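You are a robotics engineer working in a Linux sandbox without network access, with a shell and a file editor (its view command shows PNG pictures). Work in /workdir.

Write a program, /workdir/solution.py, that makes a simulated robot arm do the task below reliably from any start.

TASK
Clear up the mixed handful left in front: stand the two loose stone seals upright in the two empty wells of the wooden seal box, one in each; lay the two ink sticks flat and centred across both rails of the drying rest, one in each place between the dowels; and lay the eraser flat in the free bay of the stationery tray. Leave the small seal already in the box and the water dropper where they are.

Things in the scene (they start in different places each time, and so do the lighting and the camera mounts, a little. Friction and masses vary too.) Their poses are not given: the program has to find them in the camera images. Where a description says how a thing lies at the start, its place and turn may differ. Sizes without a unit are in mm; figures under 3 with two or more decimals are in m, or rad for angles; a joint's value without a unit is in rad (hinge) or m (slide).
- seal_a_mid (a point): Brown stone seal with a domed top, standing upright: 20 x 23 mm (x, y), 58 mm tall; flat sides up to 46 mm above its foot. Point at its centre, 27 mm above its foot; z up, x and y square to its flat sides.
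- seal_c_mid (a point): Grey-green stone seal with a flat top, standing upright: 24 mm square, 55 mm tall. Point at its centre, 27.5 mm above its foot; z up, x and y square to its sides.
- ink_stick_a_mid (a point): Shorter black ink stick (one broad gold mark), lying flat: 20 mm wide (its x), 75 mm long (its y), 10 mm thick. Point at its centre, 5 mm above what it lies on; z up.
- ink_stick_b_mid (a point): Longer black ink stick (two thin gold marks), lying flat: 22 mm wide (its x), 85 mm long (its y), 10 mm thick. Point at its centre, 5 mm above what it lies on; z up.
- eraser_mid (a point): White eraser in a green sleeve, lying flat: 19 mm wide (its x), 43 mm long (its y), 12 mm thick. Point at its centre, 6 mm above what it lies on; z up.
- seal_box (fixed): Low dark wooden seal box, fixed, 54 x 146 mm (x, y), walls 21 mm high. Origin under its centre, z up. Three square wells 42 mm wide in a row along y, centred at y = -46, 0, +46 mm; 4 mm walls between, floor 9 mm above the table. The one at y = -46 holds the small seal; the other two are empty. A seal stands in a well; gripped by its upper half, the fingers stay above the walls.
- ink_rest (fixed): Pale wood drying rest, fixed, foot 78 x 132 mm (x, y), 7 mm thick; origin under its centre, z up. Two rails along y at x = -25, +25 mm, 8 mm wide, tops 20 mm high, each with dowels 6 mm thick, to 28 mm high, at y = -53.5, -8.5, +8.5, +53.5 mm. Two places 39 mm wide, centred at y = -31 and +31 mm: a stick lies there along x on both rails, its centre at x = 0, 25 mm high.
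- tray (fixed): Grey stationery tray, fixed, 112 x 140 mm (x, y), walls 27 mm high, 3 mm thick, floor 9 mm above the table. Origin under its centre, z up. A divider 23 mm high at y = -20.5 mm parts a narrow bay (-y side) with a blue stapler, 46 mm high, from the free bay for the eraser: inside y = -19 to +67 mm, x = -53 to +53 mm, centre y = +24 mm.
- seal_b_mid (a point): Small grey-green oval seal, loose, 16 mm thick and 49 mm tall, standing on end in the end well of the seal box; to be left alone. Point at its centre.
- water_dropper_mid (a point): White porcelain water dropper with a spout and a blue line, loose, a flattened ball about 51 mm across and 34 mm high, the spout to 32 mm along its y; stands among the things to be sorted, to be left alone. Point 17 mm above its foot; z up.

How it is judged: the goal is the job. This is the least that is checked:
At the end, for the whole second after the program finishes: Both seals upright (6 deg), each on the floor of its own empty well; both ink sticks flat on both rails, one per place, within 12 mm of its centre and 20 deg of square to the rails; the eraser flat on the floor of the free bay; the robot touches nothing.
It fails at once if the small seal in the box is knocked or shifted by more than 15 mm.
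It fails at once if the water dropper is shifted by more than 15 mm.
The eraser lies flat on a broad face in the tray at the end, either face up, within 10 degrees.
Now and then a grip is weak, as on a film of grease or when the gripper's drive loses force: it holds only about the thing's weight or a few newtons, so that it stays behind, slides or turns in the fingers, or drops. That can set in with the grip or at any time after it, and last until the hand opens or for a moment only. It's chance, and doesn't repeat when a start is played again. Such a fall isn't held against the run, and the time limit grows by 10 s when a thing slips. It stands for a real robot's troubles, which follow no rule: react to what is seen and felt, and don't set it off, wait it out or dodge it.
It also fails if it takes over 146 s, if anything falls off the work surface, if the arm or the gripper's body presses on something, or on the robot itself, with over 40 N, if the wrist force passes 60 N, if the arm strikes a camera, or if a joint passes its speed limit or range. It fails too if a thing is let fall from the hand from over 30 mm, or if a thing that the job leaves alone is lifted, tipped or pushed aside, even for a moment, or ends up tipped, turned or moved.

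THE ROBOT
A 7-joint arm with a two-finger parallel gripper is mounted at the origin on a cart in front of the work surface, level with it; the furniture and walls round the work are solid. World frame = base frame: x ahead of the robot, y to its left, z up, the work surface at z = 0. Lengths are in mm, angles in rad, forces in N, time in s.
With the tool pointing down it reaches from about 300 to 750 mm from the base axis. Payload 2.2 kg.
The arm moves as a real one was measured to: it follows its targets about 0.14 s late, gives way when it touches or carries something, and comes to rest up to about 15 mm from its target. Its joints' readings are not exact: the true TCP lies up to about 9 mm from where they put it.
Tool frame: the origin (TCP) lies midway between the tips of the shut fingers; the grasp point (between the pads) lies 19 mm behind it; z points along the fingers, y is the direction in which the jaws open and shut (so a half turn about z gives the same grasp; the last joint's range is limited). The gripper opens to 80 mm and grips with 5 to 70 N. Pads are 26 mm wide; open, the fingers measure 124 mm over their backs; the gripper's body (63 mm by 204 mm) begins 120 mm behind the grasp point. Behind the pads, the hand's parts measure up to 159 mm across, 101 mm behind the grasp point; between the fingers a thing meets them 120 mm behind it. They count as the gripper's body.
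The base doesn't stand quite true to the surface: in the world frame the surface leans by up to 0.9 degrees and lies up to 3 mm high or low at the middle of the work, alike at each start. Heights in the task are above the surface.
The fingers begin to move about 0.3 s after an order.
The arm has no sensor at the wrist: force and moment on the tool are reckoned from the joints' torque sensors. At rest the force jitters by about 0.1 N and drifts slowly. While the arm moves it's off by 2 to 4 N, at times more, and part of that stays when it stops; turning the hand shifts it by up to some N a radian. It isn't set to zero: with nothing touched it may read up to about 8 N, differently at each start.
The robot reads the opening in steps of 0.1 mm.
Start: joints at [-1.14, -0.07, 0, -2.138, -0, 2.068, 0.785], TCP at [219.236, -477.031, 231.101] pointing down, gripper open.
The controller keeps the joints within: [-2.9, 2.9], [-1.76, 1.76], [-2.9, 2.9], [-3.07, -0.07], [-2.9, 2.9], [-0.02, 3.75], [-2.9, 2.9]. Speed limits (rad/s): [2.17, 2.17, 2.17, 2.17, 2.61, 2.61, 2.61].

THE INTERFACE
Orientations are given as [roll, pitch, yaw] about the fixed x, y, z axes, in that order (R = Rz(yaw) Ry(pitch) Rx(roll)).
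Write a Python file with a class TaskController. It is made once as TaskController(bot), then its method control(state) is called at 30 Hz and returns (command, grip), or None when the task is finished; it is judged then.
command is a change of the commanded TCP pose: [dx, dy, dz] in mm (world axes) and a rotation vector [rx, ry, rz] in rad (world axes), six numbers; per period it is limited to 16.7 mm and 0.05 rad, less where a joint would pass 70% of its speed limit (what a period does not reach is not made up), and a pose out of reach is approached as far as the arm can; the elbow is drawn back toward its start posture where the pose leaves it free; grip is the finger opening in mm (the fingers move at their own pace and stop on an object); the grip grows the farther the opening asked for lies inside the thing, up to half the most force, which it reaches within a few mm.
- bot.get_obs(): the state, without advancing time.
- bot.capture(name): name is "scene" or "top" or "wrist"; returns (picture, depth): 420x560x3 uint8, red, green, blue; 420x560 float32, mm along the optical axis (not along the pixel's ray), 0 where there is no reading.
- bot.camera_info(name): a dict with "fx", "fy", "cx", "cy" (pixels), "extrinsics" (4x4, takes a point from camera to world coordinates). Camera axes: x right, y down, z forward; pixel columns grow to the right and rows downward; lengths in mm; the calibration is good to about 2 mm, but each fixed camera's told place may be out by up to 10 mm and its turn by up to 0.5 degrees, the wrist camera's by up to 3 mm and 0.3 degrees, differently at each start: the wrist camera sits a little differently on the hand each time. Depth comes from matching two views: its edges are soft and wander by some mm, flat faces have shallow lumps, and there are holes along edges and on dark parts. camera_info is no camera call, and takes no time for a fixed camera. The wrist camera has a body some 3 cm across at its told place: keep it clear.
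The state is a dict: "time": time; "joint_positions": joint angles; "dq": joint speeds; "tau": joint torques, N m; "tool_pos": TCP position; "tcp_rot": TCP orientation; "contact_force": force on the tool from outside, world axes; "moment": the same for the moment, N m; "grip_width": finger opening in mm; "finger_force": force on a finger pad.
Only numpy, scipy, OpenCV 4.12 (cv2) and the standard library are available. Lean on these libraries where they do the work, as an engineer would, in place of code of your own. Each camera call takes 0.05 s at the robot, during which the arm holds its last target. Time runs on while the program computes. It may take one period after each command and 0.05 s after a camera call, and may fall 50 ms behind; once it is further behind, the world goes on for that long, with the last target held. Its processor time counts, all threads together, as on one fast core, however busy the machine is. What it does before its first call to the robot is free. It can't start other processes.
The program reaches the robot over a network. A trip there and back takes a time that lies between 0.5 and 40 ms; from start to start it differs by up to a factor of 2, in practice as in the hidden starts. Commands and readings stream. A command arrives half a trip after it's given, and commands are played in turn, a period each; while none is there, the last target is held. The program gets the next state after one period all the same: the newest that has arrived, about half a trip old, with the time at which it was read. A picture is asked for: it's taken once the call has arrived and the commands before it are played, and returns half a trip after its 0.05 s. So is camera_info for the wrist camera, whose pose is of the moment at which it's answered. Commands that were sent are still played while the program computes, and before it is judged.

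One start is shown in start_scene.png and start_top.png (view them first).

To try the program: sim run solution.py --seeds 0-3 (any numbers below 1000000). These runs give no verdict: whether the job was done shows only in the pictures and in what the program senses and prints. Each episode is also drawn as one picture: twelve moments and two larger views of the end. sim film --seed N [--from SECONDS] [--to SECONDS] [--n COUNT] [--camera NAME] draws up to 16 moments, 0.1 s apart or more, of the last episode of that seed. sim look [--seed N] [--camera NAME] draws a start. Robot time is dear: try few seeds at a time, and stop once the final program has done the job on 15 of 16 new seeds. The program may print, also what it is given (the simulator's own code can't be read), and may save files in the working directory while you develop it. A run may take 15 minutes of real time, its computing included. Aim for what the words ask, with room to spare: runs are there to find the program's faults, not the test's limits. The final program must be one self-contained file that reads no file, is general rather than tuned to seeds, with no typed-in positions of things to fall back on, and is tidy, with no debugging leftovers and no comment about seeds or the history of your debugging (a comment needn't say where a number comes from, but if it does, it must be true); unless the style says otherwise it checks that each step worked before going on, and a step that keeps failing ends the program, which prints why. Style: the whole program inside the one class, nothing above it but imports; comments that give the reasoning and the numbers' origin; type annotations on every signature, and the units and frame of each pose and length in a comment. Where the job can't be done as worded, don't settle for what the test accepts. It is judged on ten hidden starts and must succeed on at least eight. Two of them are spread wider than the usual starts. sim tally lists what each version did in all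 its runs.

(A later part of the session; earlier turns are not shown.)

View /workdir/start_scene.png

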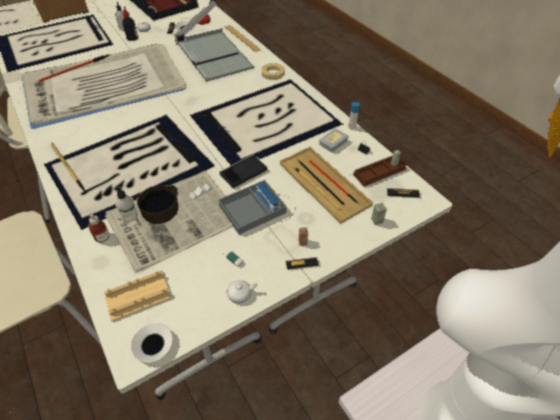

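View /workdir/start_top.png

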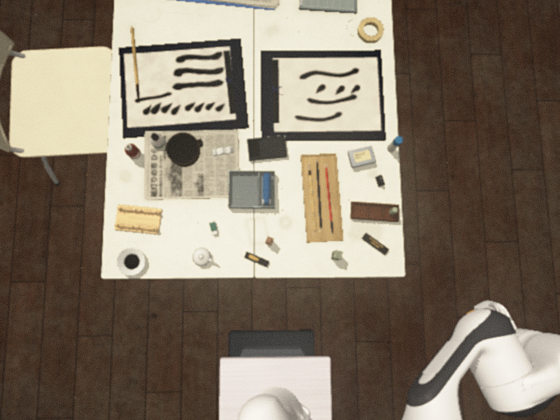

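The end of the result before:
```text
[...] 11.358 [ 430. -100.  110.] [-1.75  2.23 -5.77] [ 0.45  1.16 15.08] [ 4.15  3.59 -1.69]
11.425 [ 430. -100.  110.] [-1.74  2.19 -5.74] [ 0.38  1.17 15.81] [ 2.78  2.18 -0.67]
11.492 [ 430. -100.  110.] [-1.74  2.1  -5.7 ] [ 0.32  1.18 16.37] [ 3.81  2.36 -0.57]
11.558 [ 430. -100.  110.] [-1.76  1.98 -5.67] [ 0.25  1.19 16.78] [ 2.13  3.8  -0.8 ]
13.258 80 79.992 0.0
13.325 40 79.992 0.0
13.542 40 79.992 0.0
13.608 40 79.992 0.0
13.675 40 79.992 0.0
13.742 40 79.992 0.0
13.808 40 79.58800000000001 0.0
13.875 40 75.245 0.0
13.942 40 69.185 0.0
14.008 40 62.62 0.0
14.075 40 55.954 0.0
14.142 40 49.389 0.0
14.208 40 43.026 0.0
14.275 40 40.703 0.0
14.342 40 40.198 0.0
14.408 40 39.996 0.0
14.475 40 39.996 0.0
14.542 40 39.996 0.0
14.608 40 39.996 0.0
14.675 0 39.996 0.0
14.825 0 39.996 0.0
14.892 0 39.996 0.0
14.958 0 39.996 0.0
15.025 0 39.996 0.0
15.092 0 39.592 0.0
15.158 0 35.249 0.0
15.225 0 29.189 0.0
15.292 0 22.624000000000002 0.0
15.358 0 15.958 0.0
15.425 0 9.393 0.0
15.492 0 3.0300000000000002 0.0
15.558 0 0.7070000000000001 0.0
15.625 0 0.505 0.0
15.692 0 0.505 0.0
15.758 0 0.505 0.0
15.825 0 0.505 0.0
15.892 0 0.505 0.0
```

```bash
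cd /workdir; mkdir -p dev/old; mv dev/data/* dev/old/; cat > dev/probe2.py <<'E'
import numpy as np, pickle, time, cv2
from scipy.spatial.transform import Rotation as Rot
class TaskController:
    def __init__(s,bot):
        s.bot=bot; s.g=s.run(); s.log=[]; s.caps=[]; s.grip=80; s.b=np.zeros(6); s.hist=[]; s.tag=''
    def control(s,st):
        s.st=st
        try: k=next(s.g)
        except StopIteration:
            pickle.dump((s.caps,s.log),open(f'dev/data/q_{int(abs(s.log[0][0]["contact_force"][0])*1e4)}.pkl','wb')); return None
        s.hist.append((s.p.copy(),s.R)); p,R=s.hist[max(0,len(s.hist)-7)]
        e=np.r_[p-st['tool_pos'],(R*Rot.from_euler('xyz',st['tcp_rot']).inv()).as_rotvec()]
        s.b+=k*e/30
        tp=s.p+s.b[:3]; tR=Rot.from_rotvec(s.b[3:])*s.R
        c=np.r_[tp-s.tp,(tR*s.tR.inv()).as_rotvec()]; s.tp,s.tR=tp,tR
        s.log.append((dict(st),s.p.copy(),s.R.as_matrix(),s.grip,s.b.copy(),e,s.tag))
        return c,s.grip
    def cap(s,n):
        im,d=s.bot.capture(n); s.caps.append((n,im,d,s.bot.camera_info(n),s.bot.get_obs()))
    def move(s,p,R,v=400,k=0):
        p=np.array(p,float);p0=s.p.copy();R0=s.R;rv=(R*R0.inv()).as_rotvec()
        T=max(np.linalg.norm(p-p0)/v*1.5,np.linalg.norm(rv)/1.2*1.5,0.4);n=int(T*30)
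        for i in range(1,n+1):
            u=i/n;u=u*u*(3-2*u);s.p=p0+u*(p-p0);s.R=Rot.from_rotvec(rv*u)*R0;yield k
    def wait(s,t,k=0):
        for i in range(int(t*30)): yield k
    def pts(s):
        n,im,d,ci,st=s.caps[-1];v,u=np.mgrid[:420,:560];P=np.dstack([(u-ci['cx'])/ci['fx']*d,(v-ci['cy'])/ci['fy']*d,d]);E=ci['extrinsics'];W=(P@E[:3,:3].T+E[:3,3])[d>0]
        W=W[W[:,2]<100];m=(abs(W[:,2])<12)&(W[:,0]>380);A=np.c_[W[:,:2],np.ones(len(W))]
        for t in (6,4,3,2,2):
            c=np.linalg.lstsq(A[m][::9],W[m,2][::9],rcond=None)[0];r=W[:,2]-A@c;m=(abs(r)<t)&(W[:,0]>380)
        return W,r,c
    def run(s):
        st=s.st
        s.p=np.array(st['tool_pos'],float);s.R=Rot.from_euler('xyz',st['tcp_rot']);s.tp,s.tR=s.p.copy(),s.R
        s.cap('top');s.cap('wrist')
        D=lambda y:Rot.from_euler('xyz',[np.pi,0,y])
        for p in [(520,-230,330),(520,50,330),(520,300,330)]:
            yield from s.move(p,D(0),500); yield from s.wait(0.4); s.cap('wrist')
            if p[1]==50: W,r,c=s.pts()
        bad=W[abs(r)>4.5][::3]
        cand=[(np.sort(np.hypot(*(bad[:,:2]-(x,y)).T))[5],x,y) for x in range(440,540,10) for y in range(-150,250,10)]
        cl,x,y=max(cand);print(cl,x,y)
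        s.grip=40; s.tag='hover'
        yield from s.move((x,y,80),D(0)); yield from s.wait(0.2); s.tag='settle';yield from s.wait(0.8,3); s.cap('wrist')
        W,r,c=s.pts(); z0=c@(x,y,1); s.tag='down'
        yield from s.move((x,y,z0+10),D(0),120,3); s.tag='touch'
        F=[]
        for i in range(70):
            s.p=s.p-(0,0,.5); F.append(s.st['contact_force'][2])
            if i>10 and F[-1]-np.mean(F[5:10])>12: break
            yield np.array([3,3,0,3,3,3])
        yield from s.wait(0.3); s.cap('wrist')
        print('z0',z0,'touch',s.st['tool_pos'][2]-z0,s.st['contact_force'][2]-np.mean(F[5:10])); s.tag='up'
        yield from s.move((x,y,60),D(0),120,3); yield from s.wait(0.4,3)
E
sim run dev/probe2.py --seeds 0-5; ls dev/data
```

```text
seed 0: ran (12.72 s, 0.21 s of it while the program computed)
  peaks (forces smoothed over 0.04 s; joint_speed as a share of its limit): {'wrist_N': 15.09, 'joint_speed': 0.4}
  printed:
    62.517795072142256 530 120
    z0 4.329016632905913 touch -0.2538663392688614 13.980271544297214
seed 1: ran (12.42 s, 0.21 s of it while the program computed)
  peaks (forces smoothed over 0.04 s; joint_speed as a share of its limit): {'wrist_N': 16.0, 'joint_speed': 0.53}
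  printed:
    58.53691311049597 450 130
    z0 5.013744981102903 touch -0.39322092909886575 14.403143495244429
seed 2: ran (12.77 s, 0.21 s of it while the program computed)
  peaks (forces smoothed over 0.04 s; joint_speed as a share of its limit): {'wrist_N': 15.64, 'joint_speed': 0.4}
  printed:
    66.92336839116663 530 120
    z0 4.583379869972395 touch -0.5318477122946428 12.981378138227191
seed 3: ran (12.72 s, 0.2 s of it while the program computed)
  peaks (forces smoothed over 0.04 s; joint_speed as a share of its limit): {'wrist_N': 16.22, 'joint_speed': 0.4}
  printed:
    53.96364593267491 530 170
    z0 4.932103803600824 touch -1.1027734072859032 14.044099442213673
seed 4: ran (12.5 s, 0.19 s of it while the program computed)
  peaks (forces smoothed over 0.04 s; joint_speed as a share of its limit): {'wrist_N': 15.66, 'joint_speed': 0.46}
  printed:
    71.51177788245818 500 210
    z0 2.5572666449640984 touch 1.3293963624411744 13.571824169068854
seed 5: ran (13.3 s, 0.19 s of it while the program computed)
  peaks (forces smoothed over 0.04 s; joint_speed as a share of its limit): {'wrist_N': 20.46, 'joint_speed': 0.4}
  printed:
    71.21826992369876 520 -30
    z0 3.6357482304122737 touch 1.152466435565672 13.110261466769435
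seed 0 drawn, picture: /workdir/pics/film_8_0.png
seed 1 drawn, picture: /workdir/pics/film_8_1.png
seed 2 drawn, picture: /workdir/pics/film_8_2.png
seed 3 drawn, picture: /workdir/pics/film_8_3.png
seed 4 drawn, picture: /workdir/pics/film_8_4.png
seed 5 drawn, picture: /workdir/pics/film_8_5.png
6 run
q_1371.pkl
q_15886.pkl
q_33817.pkl
q_4192.pkl
q_6267.pkl
q_9165.pkl
```

```bash
cd /workdir; cat > dev/v3.py <<'E'
import pickle,sys,cv2,numpy as np,glob
from scipy.spatial.transform import Rotation as Rot
np.set_printoptions(precision=1,suppress=True,linewidth=200)
def cloud(d,ci):
    v,u=np.mgrid[:420,:560];P=np.dstack([(u-ci['cx'])/ci['fx']*d,(v-ci['cy'])/ci['fy']*d,d]);E=ci['extrinsics'];return P@E[:3,:3].T+E[:3,3]
fs=sorted(glob.glob('dev/data/q_*'))
caps,log=pickle.load(open(fs[0],'rb'))
for st,p,R,g,b,e,tag in [l for l in log if l[6]][25::2]:
    print(tag,round(st['time'],2),round(p[2],1),round(st['tool_pos'][2],1),e*[1,1,1,100,100,100],b*[1,1,1,100,100,100],st['contact_force'])
out=[]
for f in fs:
  caps,log=pickle.load(open(f,'rb'))
  H=np.full((230,500),-20.,np.float32);C=np.zeros((230,500,3),np.uint8)
  for n,im,d,ci,st in caps[2:5]:
    W=cloud(d,ci)[d>0];c_=im[d>0];k=W[:,2]<150;W=W[k];c_=c_[k];m=(abs(W[:,2])<12)&(W[:,0]>380);A=np.c_[W[:,:2],np.ones(len(W))]
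    for t in (6,4,3,2,2):
        c=np.linalg.lstsq(A[m],W[m,2],rcond=None)[0];r=W[:,2]-A@c;m=(abs(r)<t)&(W[:,0]>380)
    i=((820-W[:,0])/2).astype(int);j=((540-W[:,1])/2).astype(int);k=(i>=0)&(i<230)&(j>=0)&(j<500)&(abs(W[:,1]-st['tool_pos'][1])<220)
    o=np.argsort(r[k]);h=np.full_like(H,-20);h[i[k][o],j[k][o]]=r[k][o];cc=C.copy();cc[i[k][o],j[k][o]]=c_[k][o];C[h>H]=cc[h>H];H=np.maximum(H,h)
  out.append(cv2.resize(np.hstack([C[...,::-1],cv2.applyColorMap(np.clip((H+10)*3,0,255).astype(np.uint8),cv2.COLORMAP_TURBO)]),None,fx=1.6,fy=1.6))
  print(f,H.max())
cv2.imwrite('m.png',np.vstack(out[:4]))
cv2.imwrite('m2.png',np.hstack([c[1][...,::-1] for c in caps[3:4]+caps[5:]]))
E
python3 dev/v3.py
```

View /workdir/m.png

View /workdir/m2.png

```text
hover 5.67 115.0 167.1 [-8.4  0.4  5.2  0.7 -0.4  0.8] [0. 0. 0. 0. 0. 0.] [ 0.4  0.8 -1.3]
hover 5.74 100.6 147.1 [-6.4  1.4  4.3  0.7 -0.4  0.9] [0. 0. 0. 0. 0. 0.] [-0.2  1.6 -2.1]
hover 5.81 89.6 128.6 [-4.5  2.1  3.6  0.5 -0.5  1.1] [0. 0. 0. 0. 0. 0.] [-0.6  0.9 -2.4]
hover 5.88 82.5 111.9 [-2.8  2.3  3.1  0.4 -0.6  1.2] [0. 0. 0. 0. 0. 0.] [-1.1  1.3 -2.1]
hover 5.94 80.0 97.8 [-1.3  2.2  2.8  0.2 -0.8  1.4] [0. 0. 0. 0. 0. 0.] [ 0.9  2.1 -2.1]
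hover 6.01 80.0 86.7 [-0.2  1.8  2.9  0.2 -1.   1.5] [0. 0. 0. 0. 0. 0.] [ 0.3  2.6 -3.1]
hover 6.08 80.0 79.3 [ 0.6  1.3  3.2  0.1 -1.2  1.5] [0. 0. 0. 0. 0. 0.] [-0.8  2.  -2.9]
hover 6.14 80.0 75.7 [ 0.8  1.3  4.3  0.1 -1.3  1.5] [0. 0. 0. 0. 0. 0.] [ 0.5  1.  -2.4]
settle 6.21 80.0 75.1 [ 0.6  1.5  4.9  0.1 -1.3  1.5] [ 0.1  0.3  1.   0.  -0.3  0.3] [ 0.   1.8 -1.6]
settle 6.28 80.0 75.2 [ 0.2  1.3  4.8  0.1 -1.2  1.5] [ 0.2  0.6  2.   0.  -0.5  0.6] [ 1.2  0.8 -2. ]
settle 6.34 80.0 75.3 [-0.3  1.2  4.7  0.  -1.   1.3] [ 0.2  0.8  2.9  0.  -0.7  0.9] [ 1.4  0.5 -2.1]
settle 6.41 80.0 75.5 [-0.8  1.   4.5 -0.  -0.8  1.1] [ 0.   1.   3.8  0.  -0.9  1.1] [ 0.7  1.2 -2.1]
settle 6.47 80.0 75.6 [-1.3  0.6  4.4 -0.1 -0.7  0.8] [-0.2  1.2  4.7  0.  -1.   1.3] [-1.3  1.  -2.8]
settle 6.54 80.0 75.7 [-1.6  0.1  4.3 -0.1 -0.6  0.6] [-0.5  1.2  5.5  0.  -1.2  1.4] [-0.9  0.8 -1.9]
settle 6.61 80.0 76.0 [-1.8 -0.4  4.  -0.1 -0.4  0.3] [-0.9  1.2  6.4 -0.  -1.2  1.5] [-1.7  1.8 -2.6]
settle 6.67 80.0 76.5 [-1.9 -0.8  3.5 -0.1 -0.3  0.1] [-1.2  1.   7.1 -0.  -1.3  1.5] [-0.9  1.6 -2.4]
settle 6.74 80.0 77.2 [-2.3 -1.   2.8 -0.  -0.2 -0. ] [-1.7  0.8  7.7 -0.  -1.4  1.5] [ 0.6  1.9 -2.8]
settle 6.81 80.0 78.1 [-2.7 -1.1  1.9  0.  -0.  -0.1] [-2.2  0.6  8.1 -0.  -1.4  1.5] [ 1.   1.3 -2.1]
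settle 6.88 80.0 79.1 [-3.1 -1.1  0.9  0.1  0.2 -0.2] [-2.8  0.4  8.4 -0.  -1.4  1.5] [ 0.5  2.4 -1.5]
settle 6.94 80.0 79.9 [-3.6 -0.9  0.1  0.1  0.3 -0.2] [-3.5  0.2  8.4  0.  -1.3  1.4] [-0.5  2.6 -2.3]
down 7.11 78.7 81.1 [-4.1 -0.3 -1.1  0.2  0.6 -0.3] [-4.3  0.1  8.3  0.  -1.2  1.4] [-1.3  1.3 -1.8]
down 7.17 75.2 81.2 [-3.9 -0.1 -1.2  0.3  0.6 -0.3] [-5.1  0.1  8.   0.1 -1.1  1.3] [-1.3  2.1 -1.2]
down 7.24 69.8 80.8 [-3.4  0.1 -0.8  0.3  0.5 -0.3] [-5.8  0.1  7.9  0.2 -1.   1.3] [-1.9  2.1 -1.6]
down 7.31 63.0 79.7 [-2.1  0.6 -1.   0.4  0.3 -0.3] [-6.3  0.2  7.7  0.2 -0.9  1.2] [-0.8  1.4 -1.3]
down 7.38 55.4 77.8 [-0.6  1.1 -2.6  0.4  0.2 -0.2] [-6.5  0.4  7.3  0.3 -0.9  1.2] [ 0.2  3.8 -1.4]
down 7.44 47.3 74.9 [ 1.2  1.5 -5.1  0.4  0.3 -0.2] [-6.3  0.6  6.4  0.4 -0.8  1.1] [-0.   2.1 -1.2]
down 7.51 39.2 70.7 [ 2.9  1.9 -7.7  0.4  0.5 -0.3] [-5.8  1.   5.   0.5 -0.7  1.1] [-1.   1.3 -1.8]
down 7.58 31.5 64.9 [ 4.4  2.  -9.5  0.3  0.6 -0.3] [-5.   1.4  3.1  0.5 -0.6  1. ] [ 0.1  1.9 -0.5]
down 7.64 24.8 57.3 [  5.5   1.8 -10.    0.1   0.6  -0.3] [-4.   1.8  1.2  0.6 -0.5  1. ] [-1.2  1.9 -1.5]
down 7.71 19.4 48.4 [ 6.   1.5 -9.2 -0.   0.6 -0.3] [-2.8  2.1 -0.7  0.6 -0.3  0.9] [ 0.4  1.4 -2.6]
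down 7.78 15.9 38.9 [ 6.1  1.1 -7.3 -0.2  0.4 -0.2] [-1.6  2.3 -2.3  0.6 -0.2  0.8] [-1.2  4.6 -2.4]
down 7.84 14.6 29.1 [ 6.4  0.9 -4.3 -0.3  0.2 -0.2] [-0.3  2.5 -3.3  0.5 -0.2  0.8] [ 0.1  1.4 -1.9]
touch 7.91 13.6 20.3 [ 7.2  1.  -0.9 -0.4 -0.1 -0.1] [ 1.1  2.7 -3.3  0.4 -0.2  0.8] [ 0.2  0.3 -3.1]
touch 7.97 12.6 13.4 [ 7.7  1.   2.4 -0.4 -0.4 -0.1] [ 2.6  2.9 -3.3  0.4 -0.3  0.8] [ 0.   1.5 -2.4]
touch 8.04 11.6 9.2 [ 7.5  1.   5.4 -0.4 -0.6 -0.1] [ 4.1  3.1 -3.3  0.3 -0.4  0.7] [ 0.5  3.  -2.7]
touch 8.11 10.6 7.2 [ 6.2  0.8  6.4 -0.3 -0.7 -0. ] [ 5.4  3.3 -3.3  0.2 -0.5  0.7] [-0.4  1.9 -1. ]
touch 8.18 9.6 6.8 [ 4.4  0.5  5.8 -0.3 -0.6 -0.1] [ 6.4  3.4 -3.3  0.2 -0.6  0.7] [-1.1  1.7 -2.3]
touch 8.24 8.6 7.0 [ 2.4  0.1  4.6 -0.3 -0.3 -0.1] [ 7.   3.5 -3.3  0.1 -0.7  0.7] [-1.7  2.1 -2.2]
touch 8.31 7.6 7.3 [ 0.8 -0.2  3.3 -0.3 -0.1 -0.1] [ 7.2  3.4 -3.3  0.  -0.8  0.7] [-0.8  2.  -3. ]
touch 8.38 6.6 7.2 [-0.3 -0.5  2.3 -0.2 -0.  -0.2] [ 7.2  3.4 -3.3 -0.  -0.8  0.7] [-0.8  1.7 -2. ]
touch 8.44 5.6 6.8 [-1.  -0.6  1.8 -0.2  0.1 -0.2] [ 7.   3.2 -3.3 -0.1 -0.8  0.6] [ 1.3  1.7 -2.2]
touch 8.51 4.6 5.9 [-1.2 -0.6  1.7 -0.2  0.1 -0.2] [ 6.8  3.1 -3.3 -0.1 -0.7  0.6] [ 0.7  1.2 -2. ]
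touch 8.57 3.6 4.8 [-1.2 -0.6  1.7 -0.1  0.1 -0.2] [ 6.6  3.  -3.3 -0.1 -0.7  0.5] [-1.   0.9 -0.7]
touch 8.64 2.6 4.7 [-1.4 -0.6  0.9 -0.1  0.2 -0.3] [ 6.3  2.9 -3.3 -0.1 -0.7  0.5] [-2.   0.1  2.2]
touch 8.71 1.6 4.7 [-1.5 -0.6 -0.1 -0.   0.2 -0.3] [ 6.   2.8 -3.3 -0.1 -0.6  0.4] [-2.4  0.4  1.6]
touch 8.78 0.6 4.7 [-1.5 -0.6 -1.1  0.   0.2 -0.3] [ 5.7  2.6 -3.3 -0.1 -0.6  0.4] [-2.   0.3  1.6]
touch 8.84 -0.4 4.7 [-1.5 -0.6 -2.1  0.1  0.2 -0.3] [ 5.4  2.5 -3.3 -0.1 -0.6  0.3] [-1.8  0.3  2.2]
touch 8.91 -1.4 4.7 [-1.4 -0.6 -3.1  0.1  0.2 -0.4] [ 5.1  2.4 -3.3 -0.1 -0.5  0.2] [-1.5  0.4  2.2]
touch 8.97 -2.4 4.6 [-1.4 -0.6 -4.   0.2  0.2 -0.4] [ 4.8  2.3 -3.3 -0.1 -0.5  0.2] [-1.2  0.9  2.6]
touch 9.04 -3.4 4.6 [-1.4 -0.5 -5.   0.2  0.2 -0.4] [ 4.5  2.2 -3.3 -0.  -0.4  0.1] [-1.5  0.9  3.1]
touch 9.11 -4.4 4.5 [-1.4 -0.5 -5.9  0.2  0.2 -0.4] [ 4.3  2.1 -3.3  0.  -0.4 -0. ] [-1.6  1.3  3.8]
touch 9.18 -5.4 4.5 [-1.4 -0.5 -6.9  0.2  0.2 -0.4] [ 4.   2.  -3.3  0.1 -0.3 -0.1] [-1.8  0.7  4.4]
touch 9.24 -6.4 4.4 [-1.4 -0.5 -7.8  0.3  0.2 -0.4] [ 3.7  1.9 -3.3  0.1 -0.3 -0.2] [-2.   0.8  4.7]
touch 9.31 -7.4 4.4 [-1.4 -0.5 -8.8  0.3  0.2 -0.5] [ 3.4  1.8 -3.3  0.2 -0.3 -0.3] [-2.3  0.8  5.4]
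touch 9.38 -8.4 4.3 [-1.4 -0.5 -9.8  0.3  0.2 -0.5] [ 3.1  1.7 -3.3  0.2 -0.2 -0.4] [-2.6  1.1  6.3]
touch 9.44 -9.4 4.3 [ -1.4  -0.5 -10.7   0.3   0.2  -0.5] [ 2.8  1.6 -3.3  0.3 -0.2 -0.5] [-2.8  0.8  7. ]
touch 9.51 -10.4 4.3 [ -1.4  -0.5 -11.7   0.3   0.2  -0.4] [ 2.6  1.5 -3.3  0.3 -0.1 -0.5] [-3.1  0.6  7.7]
touch 9.57 -11.4 4.2 [ -1.4  -0.5 -12.6   0.3   0.2  -0.3] [ 2.3  1.4 -3.3  0.4 -0.1 -0.6] [-3.9  0.5  8.6]
touch 9.64 -12.4 4.2 [ -1.4  -0.5 -13.6   0.2   0.2  -0.2] [ 2.   1.3 -3.3  0.4 -0.  -0.7] [-3.6  0.9  9.7]
touch 9.71 -13.4 4.1 [ -1.4  -0.5 -14.6   0.2   0.2  -0.1] [ 1.7  1.2 -3.3  0.5  0.  -0.7] [-3.8  1.  10.4]
touch 9.78 -13.9 4.1 [ -1.5  -0.5 -15.5   0.1   0.2  -0. ] [ 1.7  1.2 -3.3  0.5  0.  -0.7] [-4.1  1.2 11. ]
touch 9.84 -13.9 4.1 [ -1.5  -0.5 -16.5   0.1   0.2   0.1] [ 1.7  1.2 -3.3  0.5  0.  -0.7] [-4.4  1.4 11.5]
touch 9.91 -13.9 4.1 [ -1.5  -0.5 -17.5   0.1   0.2   0.1] [ 1.7  1.2 -3.3  0.5  0.  -0.7] [-4.4  1.1 11. ]
touch 9.97 -13.9 4.1 [ -1.5  -0.5 -18.    0.1   0.2   0.2] [ 1.7  1.2 -3.3  0.5  0.  -0.7] [-4.3  0.9 11.1]
up 10.04 -13.6 4.1 [ -1.5  -0.5 -18.    0.1   0.2   0.2] [ 1.6  1.1 -5.1  0.5  0.1 -0.7] [-4.5  1.2 11.4]
up 10.22 -11.4 4.0 [ -1.5  -0.5 -18.    0.1   0.2   0.2] [ 1.3  1.  -8.7  0.5  0.1 -0.6] [-4.3  1.  11.2]
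up 10.28 -7.3 4.0 [ -1.5  -0.5 -17.9   0.1   0.2   0.2] [  1.    0.9 -12.3   0.5   0.1  -0.6] [-4.7  1.  12.2]
up 10.35 -1.6 3.9 [ -1.5  -0.5 -17.6   0.1   0.2   0.3] [  0.7   0.8 -15.9   0.5   0.2  -0.5] [-4.8  1.  12.6]
up 10.42 5.2 3.9 [ -1.5  -0.5 -15.3   0.1   0.2   0.3] [  0.4   0.7 -19.1   0.6   0.2  -0.5] [-4.7  0.8 12.7]
up 10.48 12.9 3.9 [ -1.5  -0.5 -11.2   0.1   0.2   0.4] [  0.1   0.6 -21.5   0.6   0.3  -0.4] [-4.7  0.8 12.3]
up 10.55 21.0 3.9 [-1.5 -0.5 -5.5  0.   0.2  0.4] [ -0.2   0.5 -22.9   0.6   0.3  -0.3] [-4.8  0.7 12.5]
up 10.62 29.2 4.2 [-1.6 -0.5  1.1 -0.   0.2  0.5] [ -0.5   0.4 -23.    0.6   0.3  -0.2] [-4.5  0.8  8.9]
up 10.68 37.1 4.5 [-1.6 -0.5  8.4 -0.   0.2  0.5] [ -0.9   0.3 -21.7   0.6   0.4  -0.1] [-2.3  2.1  4.9]
up 10.75 44.4 4.9 [-1.6 -0.4 16.  -0.   0.2  0.6] [ -1.2   0.2 -18.9   0.6   0.4  -0. ] [ 0.1  1.5 -0.9]
up 10.82 50.7 5.8 [-1.5  0.2 23.4  0.   0.1  0.7] [ -1.5   0.2 -14.6   0.6   0.5   0.1] [-0.2  0.4 -3.3]
up 10.88 55.6 8.4 [-1.1  1.3 28.7  0.2 -0.2  0.7] [-1.7  0.4 -9.1  0.6  0.4  0.3] [-0.9  0.7 -4.8]
up 10.95 58.8 13.8 [-1.2  2.3 30.6  0.3 -0.4  0.6] [-2.   0.8 -3.   0.7  0.4  0.4] [ 0.7  1.1 -4.7]
up 11.02 60.0 22.2 [-1.8  2.8 28.4  0.4 -0.6  0.6] [-2.3  1.4  2.8  0.7  0.3  0.5] [-0.4  0.6 -2.4]
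up 11.08 60.0 32.6 [-2.6  2.8 23.   0.5 -0.5  0.5] [-2.8  1.9  7.7  0.8  0.2  0.6] [ 0.8  1.8 -1.9]
up 11.15 60.0 43.3 [-3.2  2.6 15.6  0.4 -0.2  0.4] [-3.4  2.5 11.2  0.9  0.1  0.7] [ 0.3  3.3 -2.8]
up 11.22 60.0 52.9 [-3.6  2.2  7.1  0.3  0.1  0.3] [-4.1  2.9 13.1  1.   0.1  0.8] [-0.3  2.  -0.6]
up 11.28 60.0 60.6 [-3.7  1.5 -0.6  0.3  0.3  0.2] [-4.8  3.3 13.3  1.   0.1  0.8] [-0.6  2.6  0.7]
up 11.35 60.0 65.9 [-3.6  0.7 -5.9  0.2  0.5  0.1] [-5.5  3.5 12.4  1.1  0.2  0.9] [-0.4  1.4 -2.3]
up 11.42 60.0 68.7 [-3.4  0.  -8.7  0.1  0.6  0.1] [-6.2  3.5 10.7  1.1  0.4  0.9] [-0.9  1.5 -0.7]
dev/data/q_1371.pkl 143.95093
dev/data/q_15886.pkl 143.87794
dev/data/q_33817.pkl 145.64769
dev/data/q_4192.pkl 142.95102
dev/data/q_6267.pkl 146.88957
dev/data/q_9165.pkl 146.24957
```

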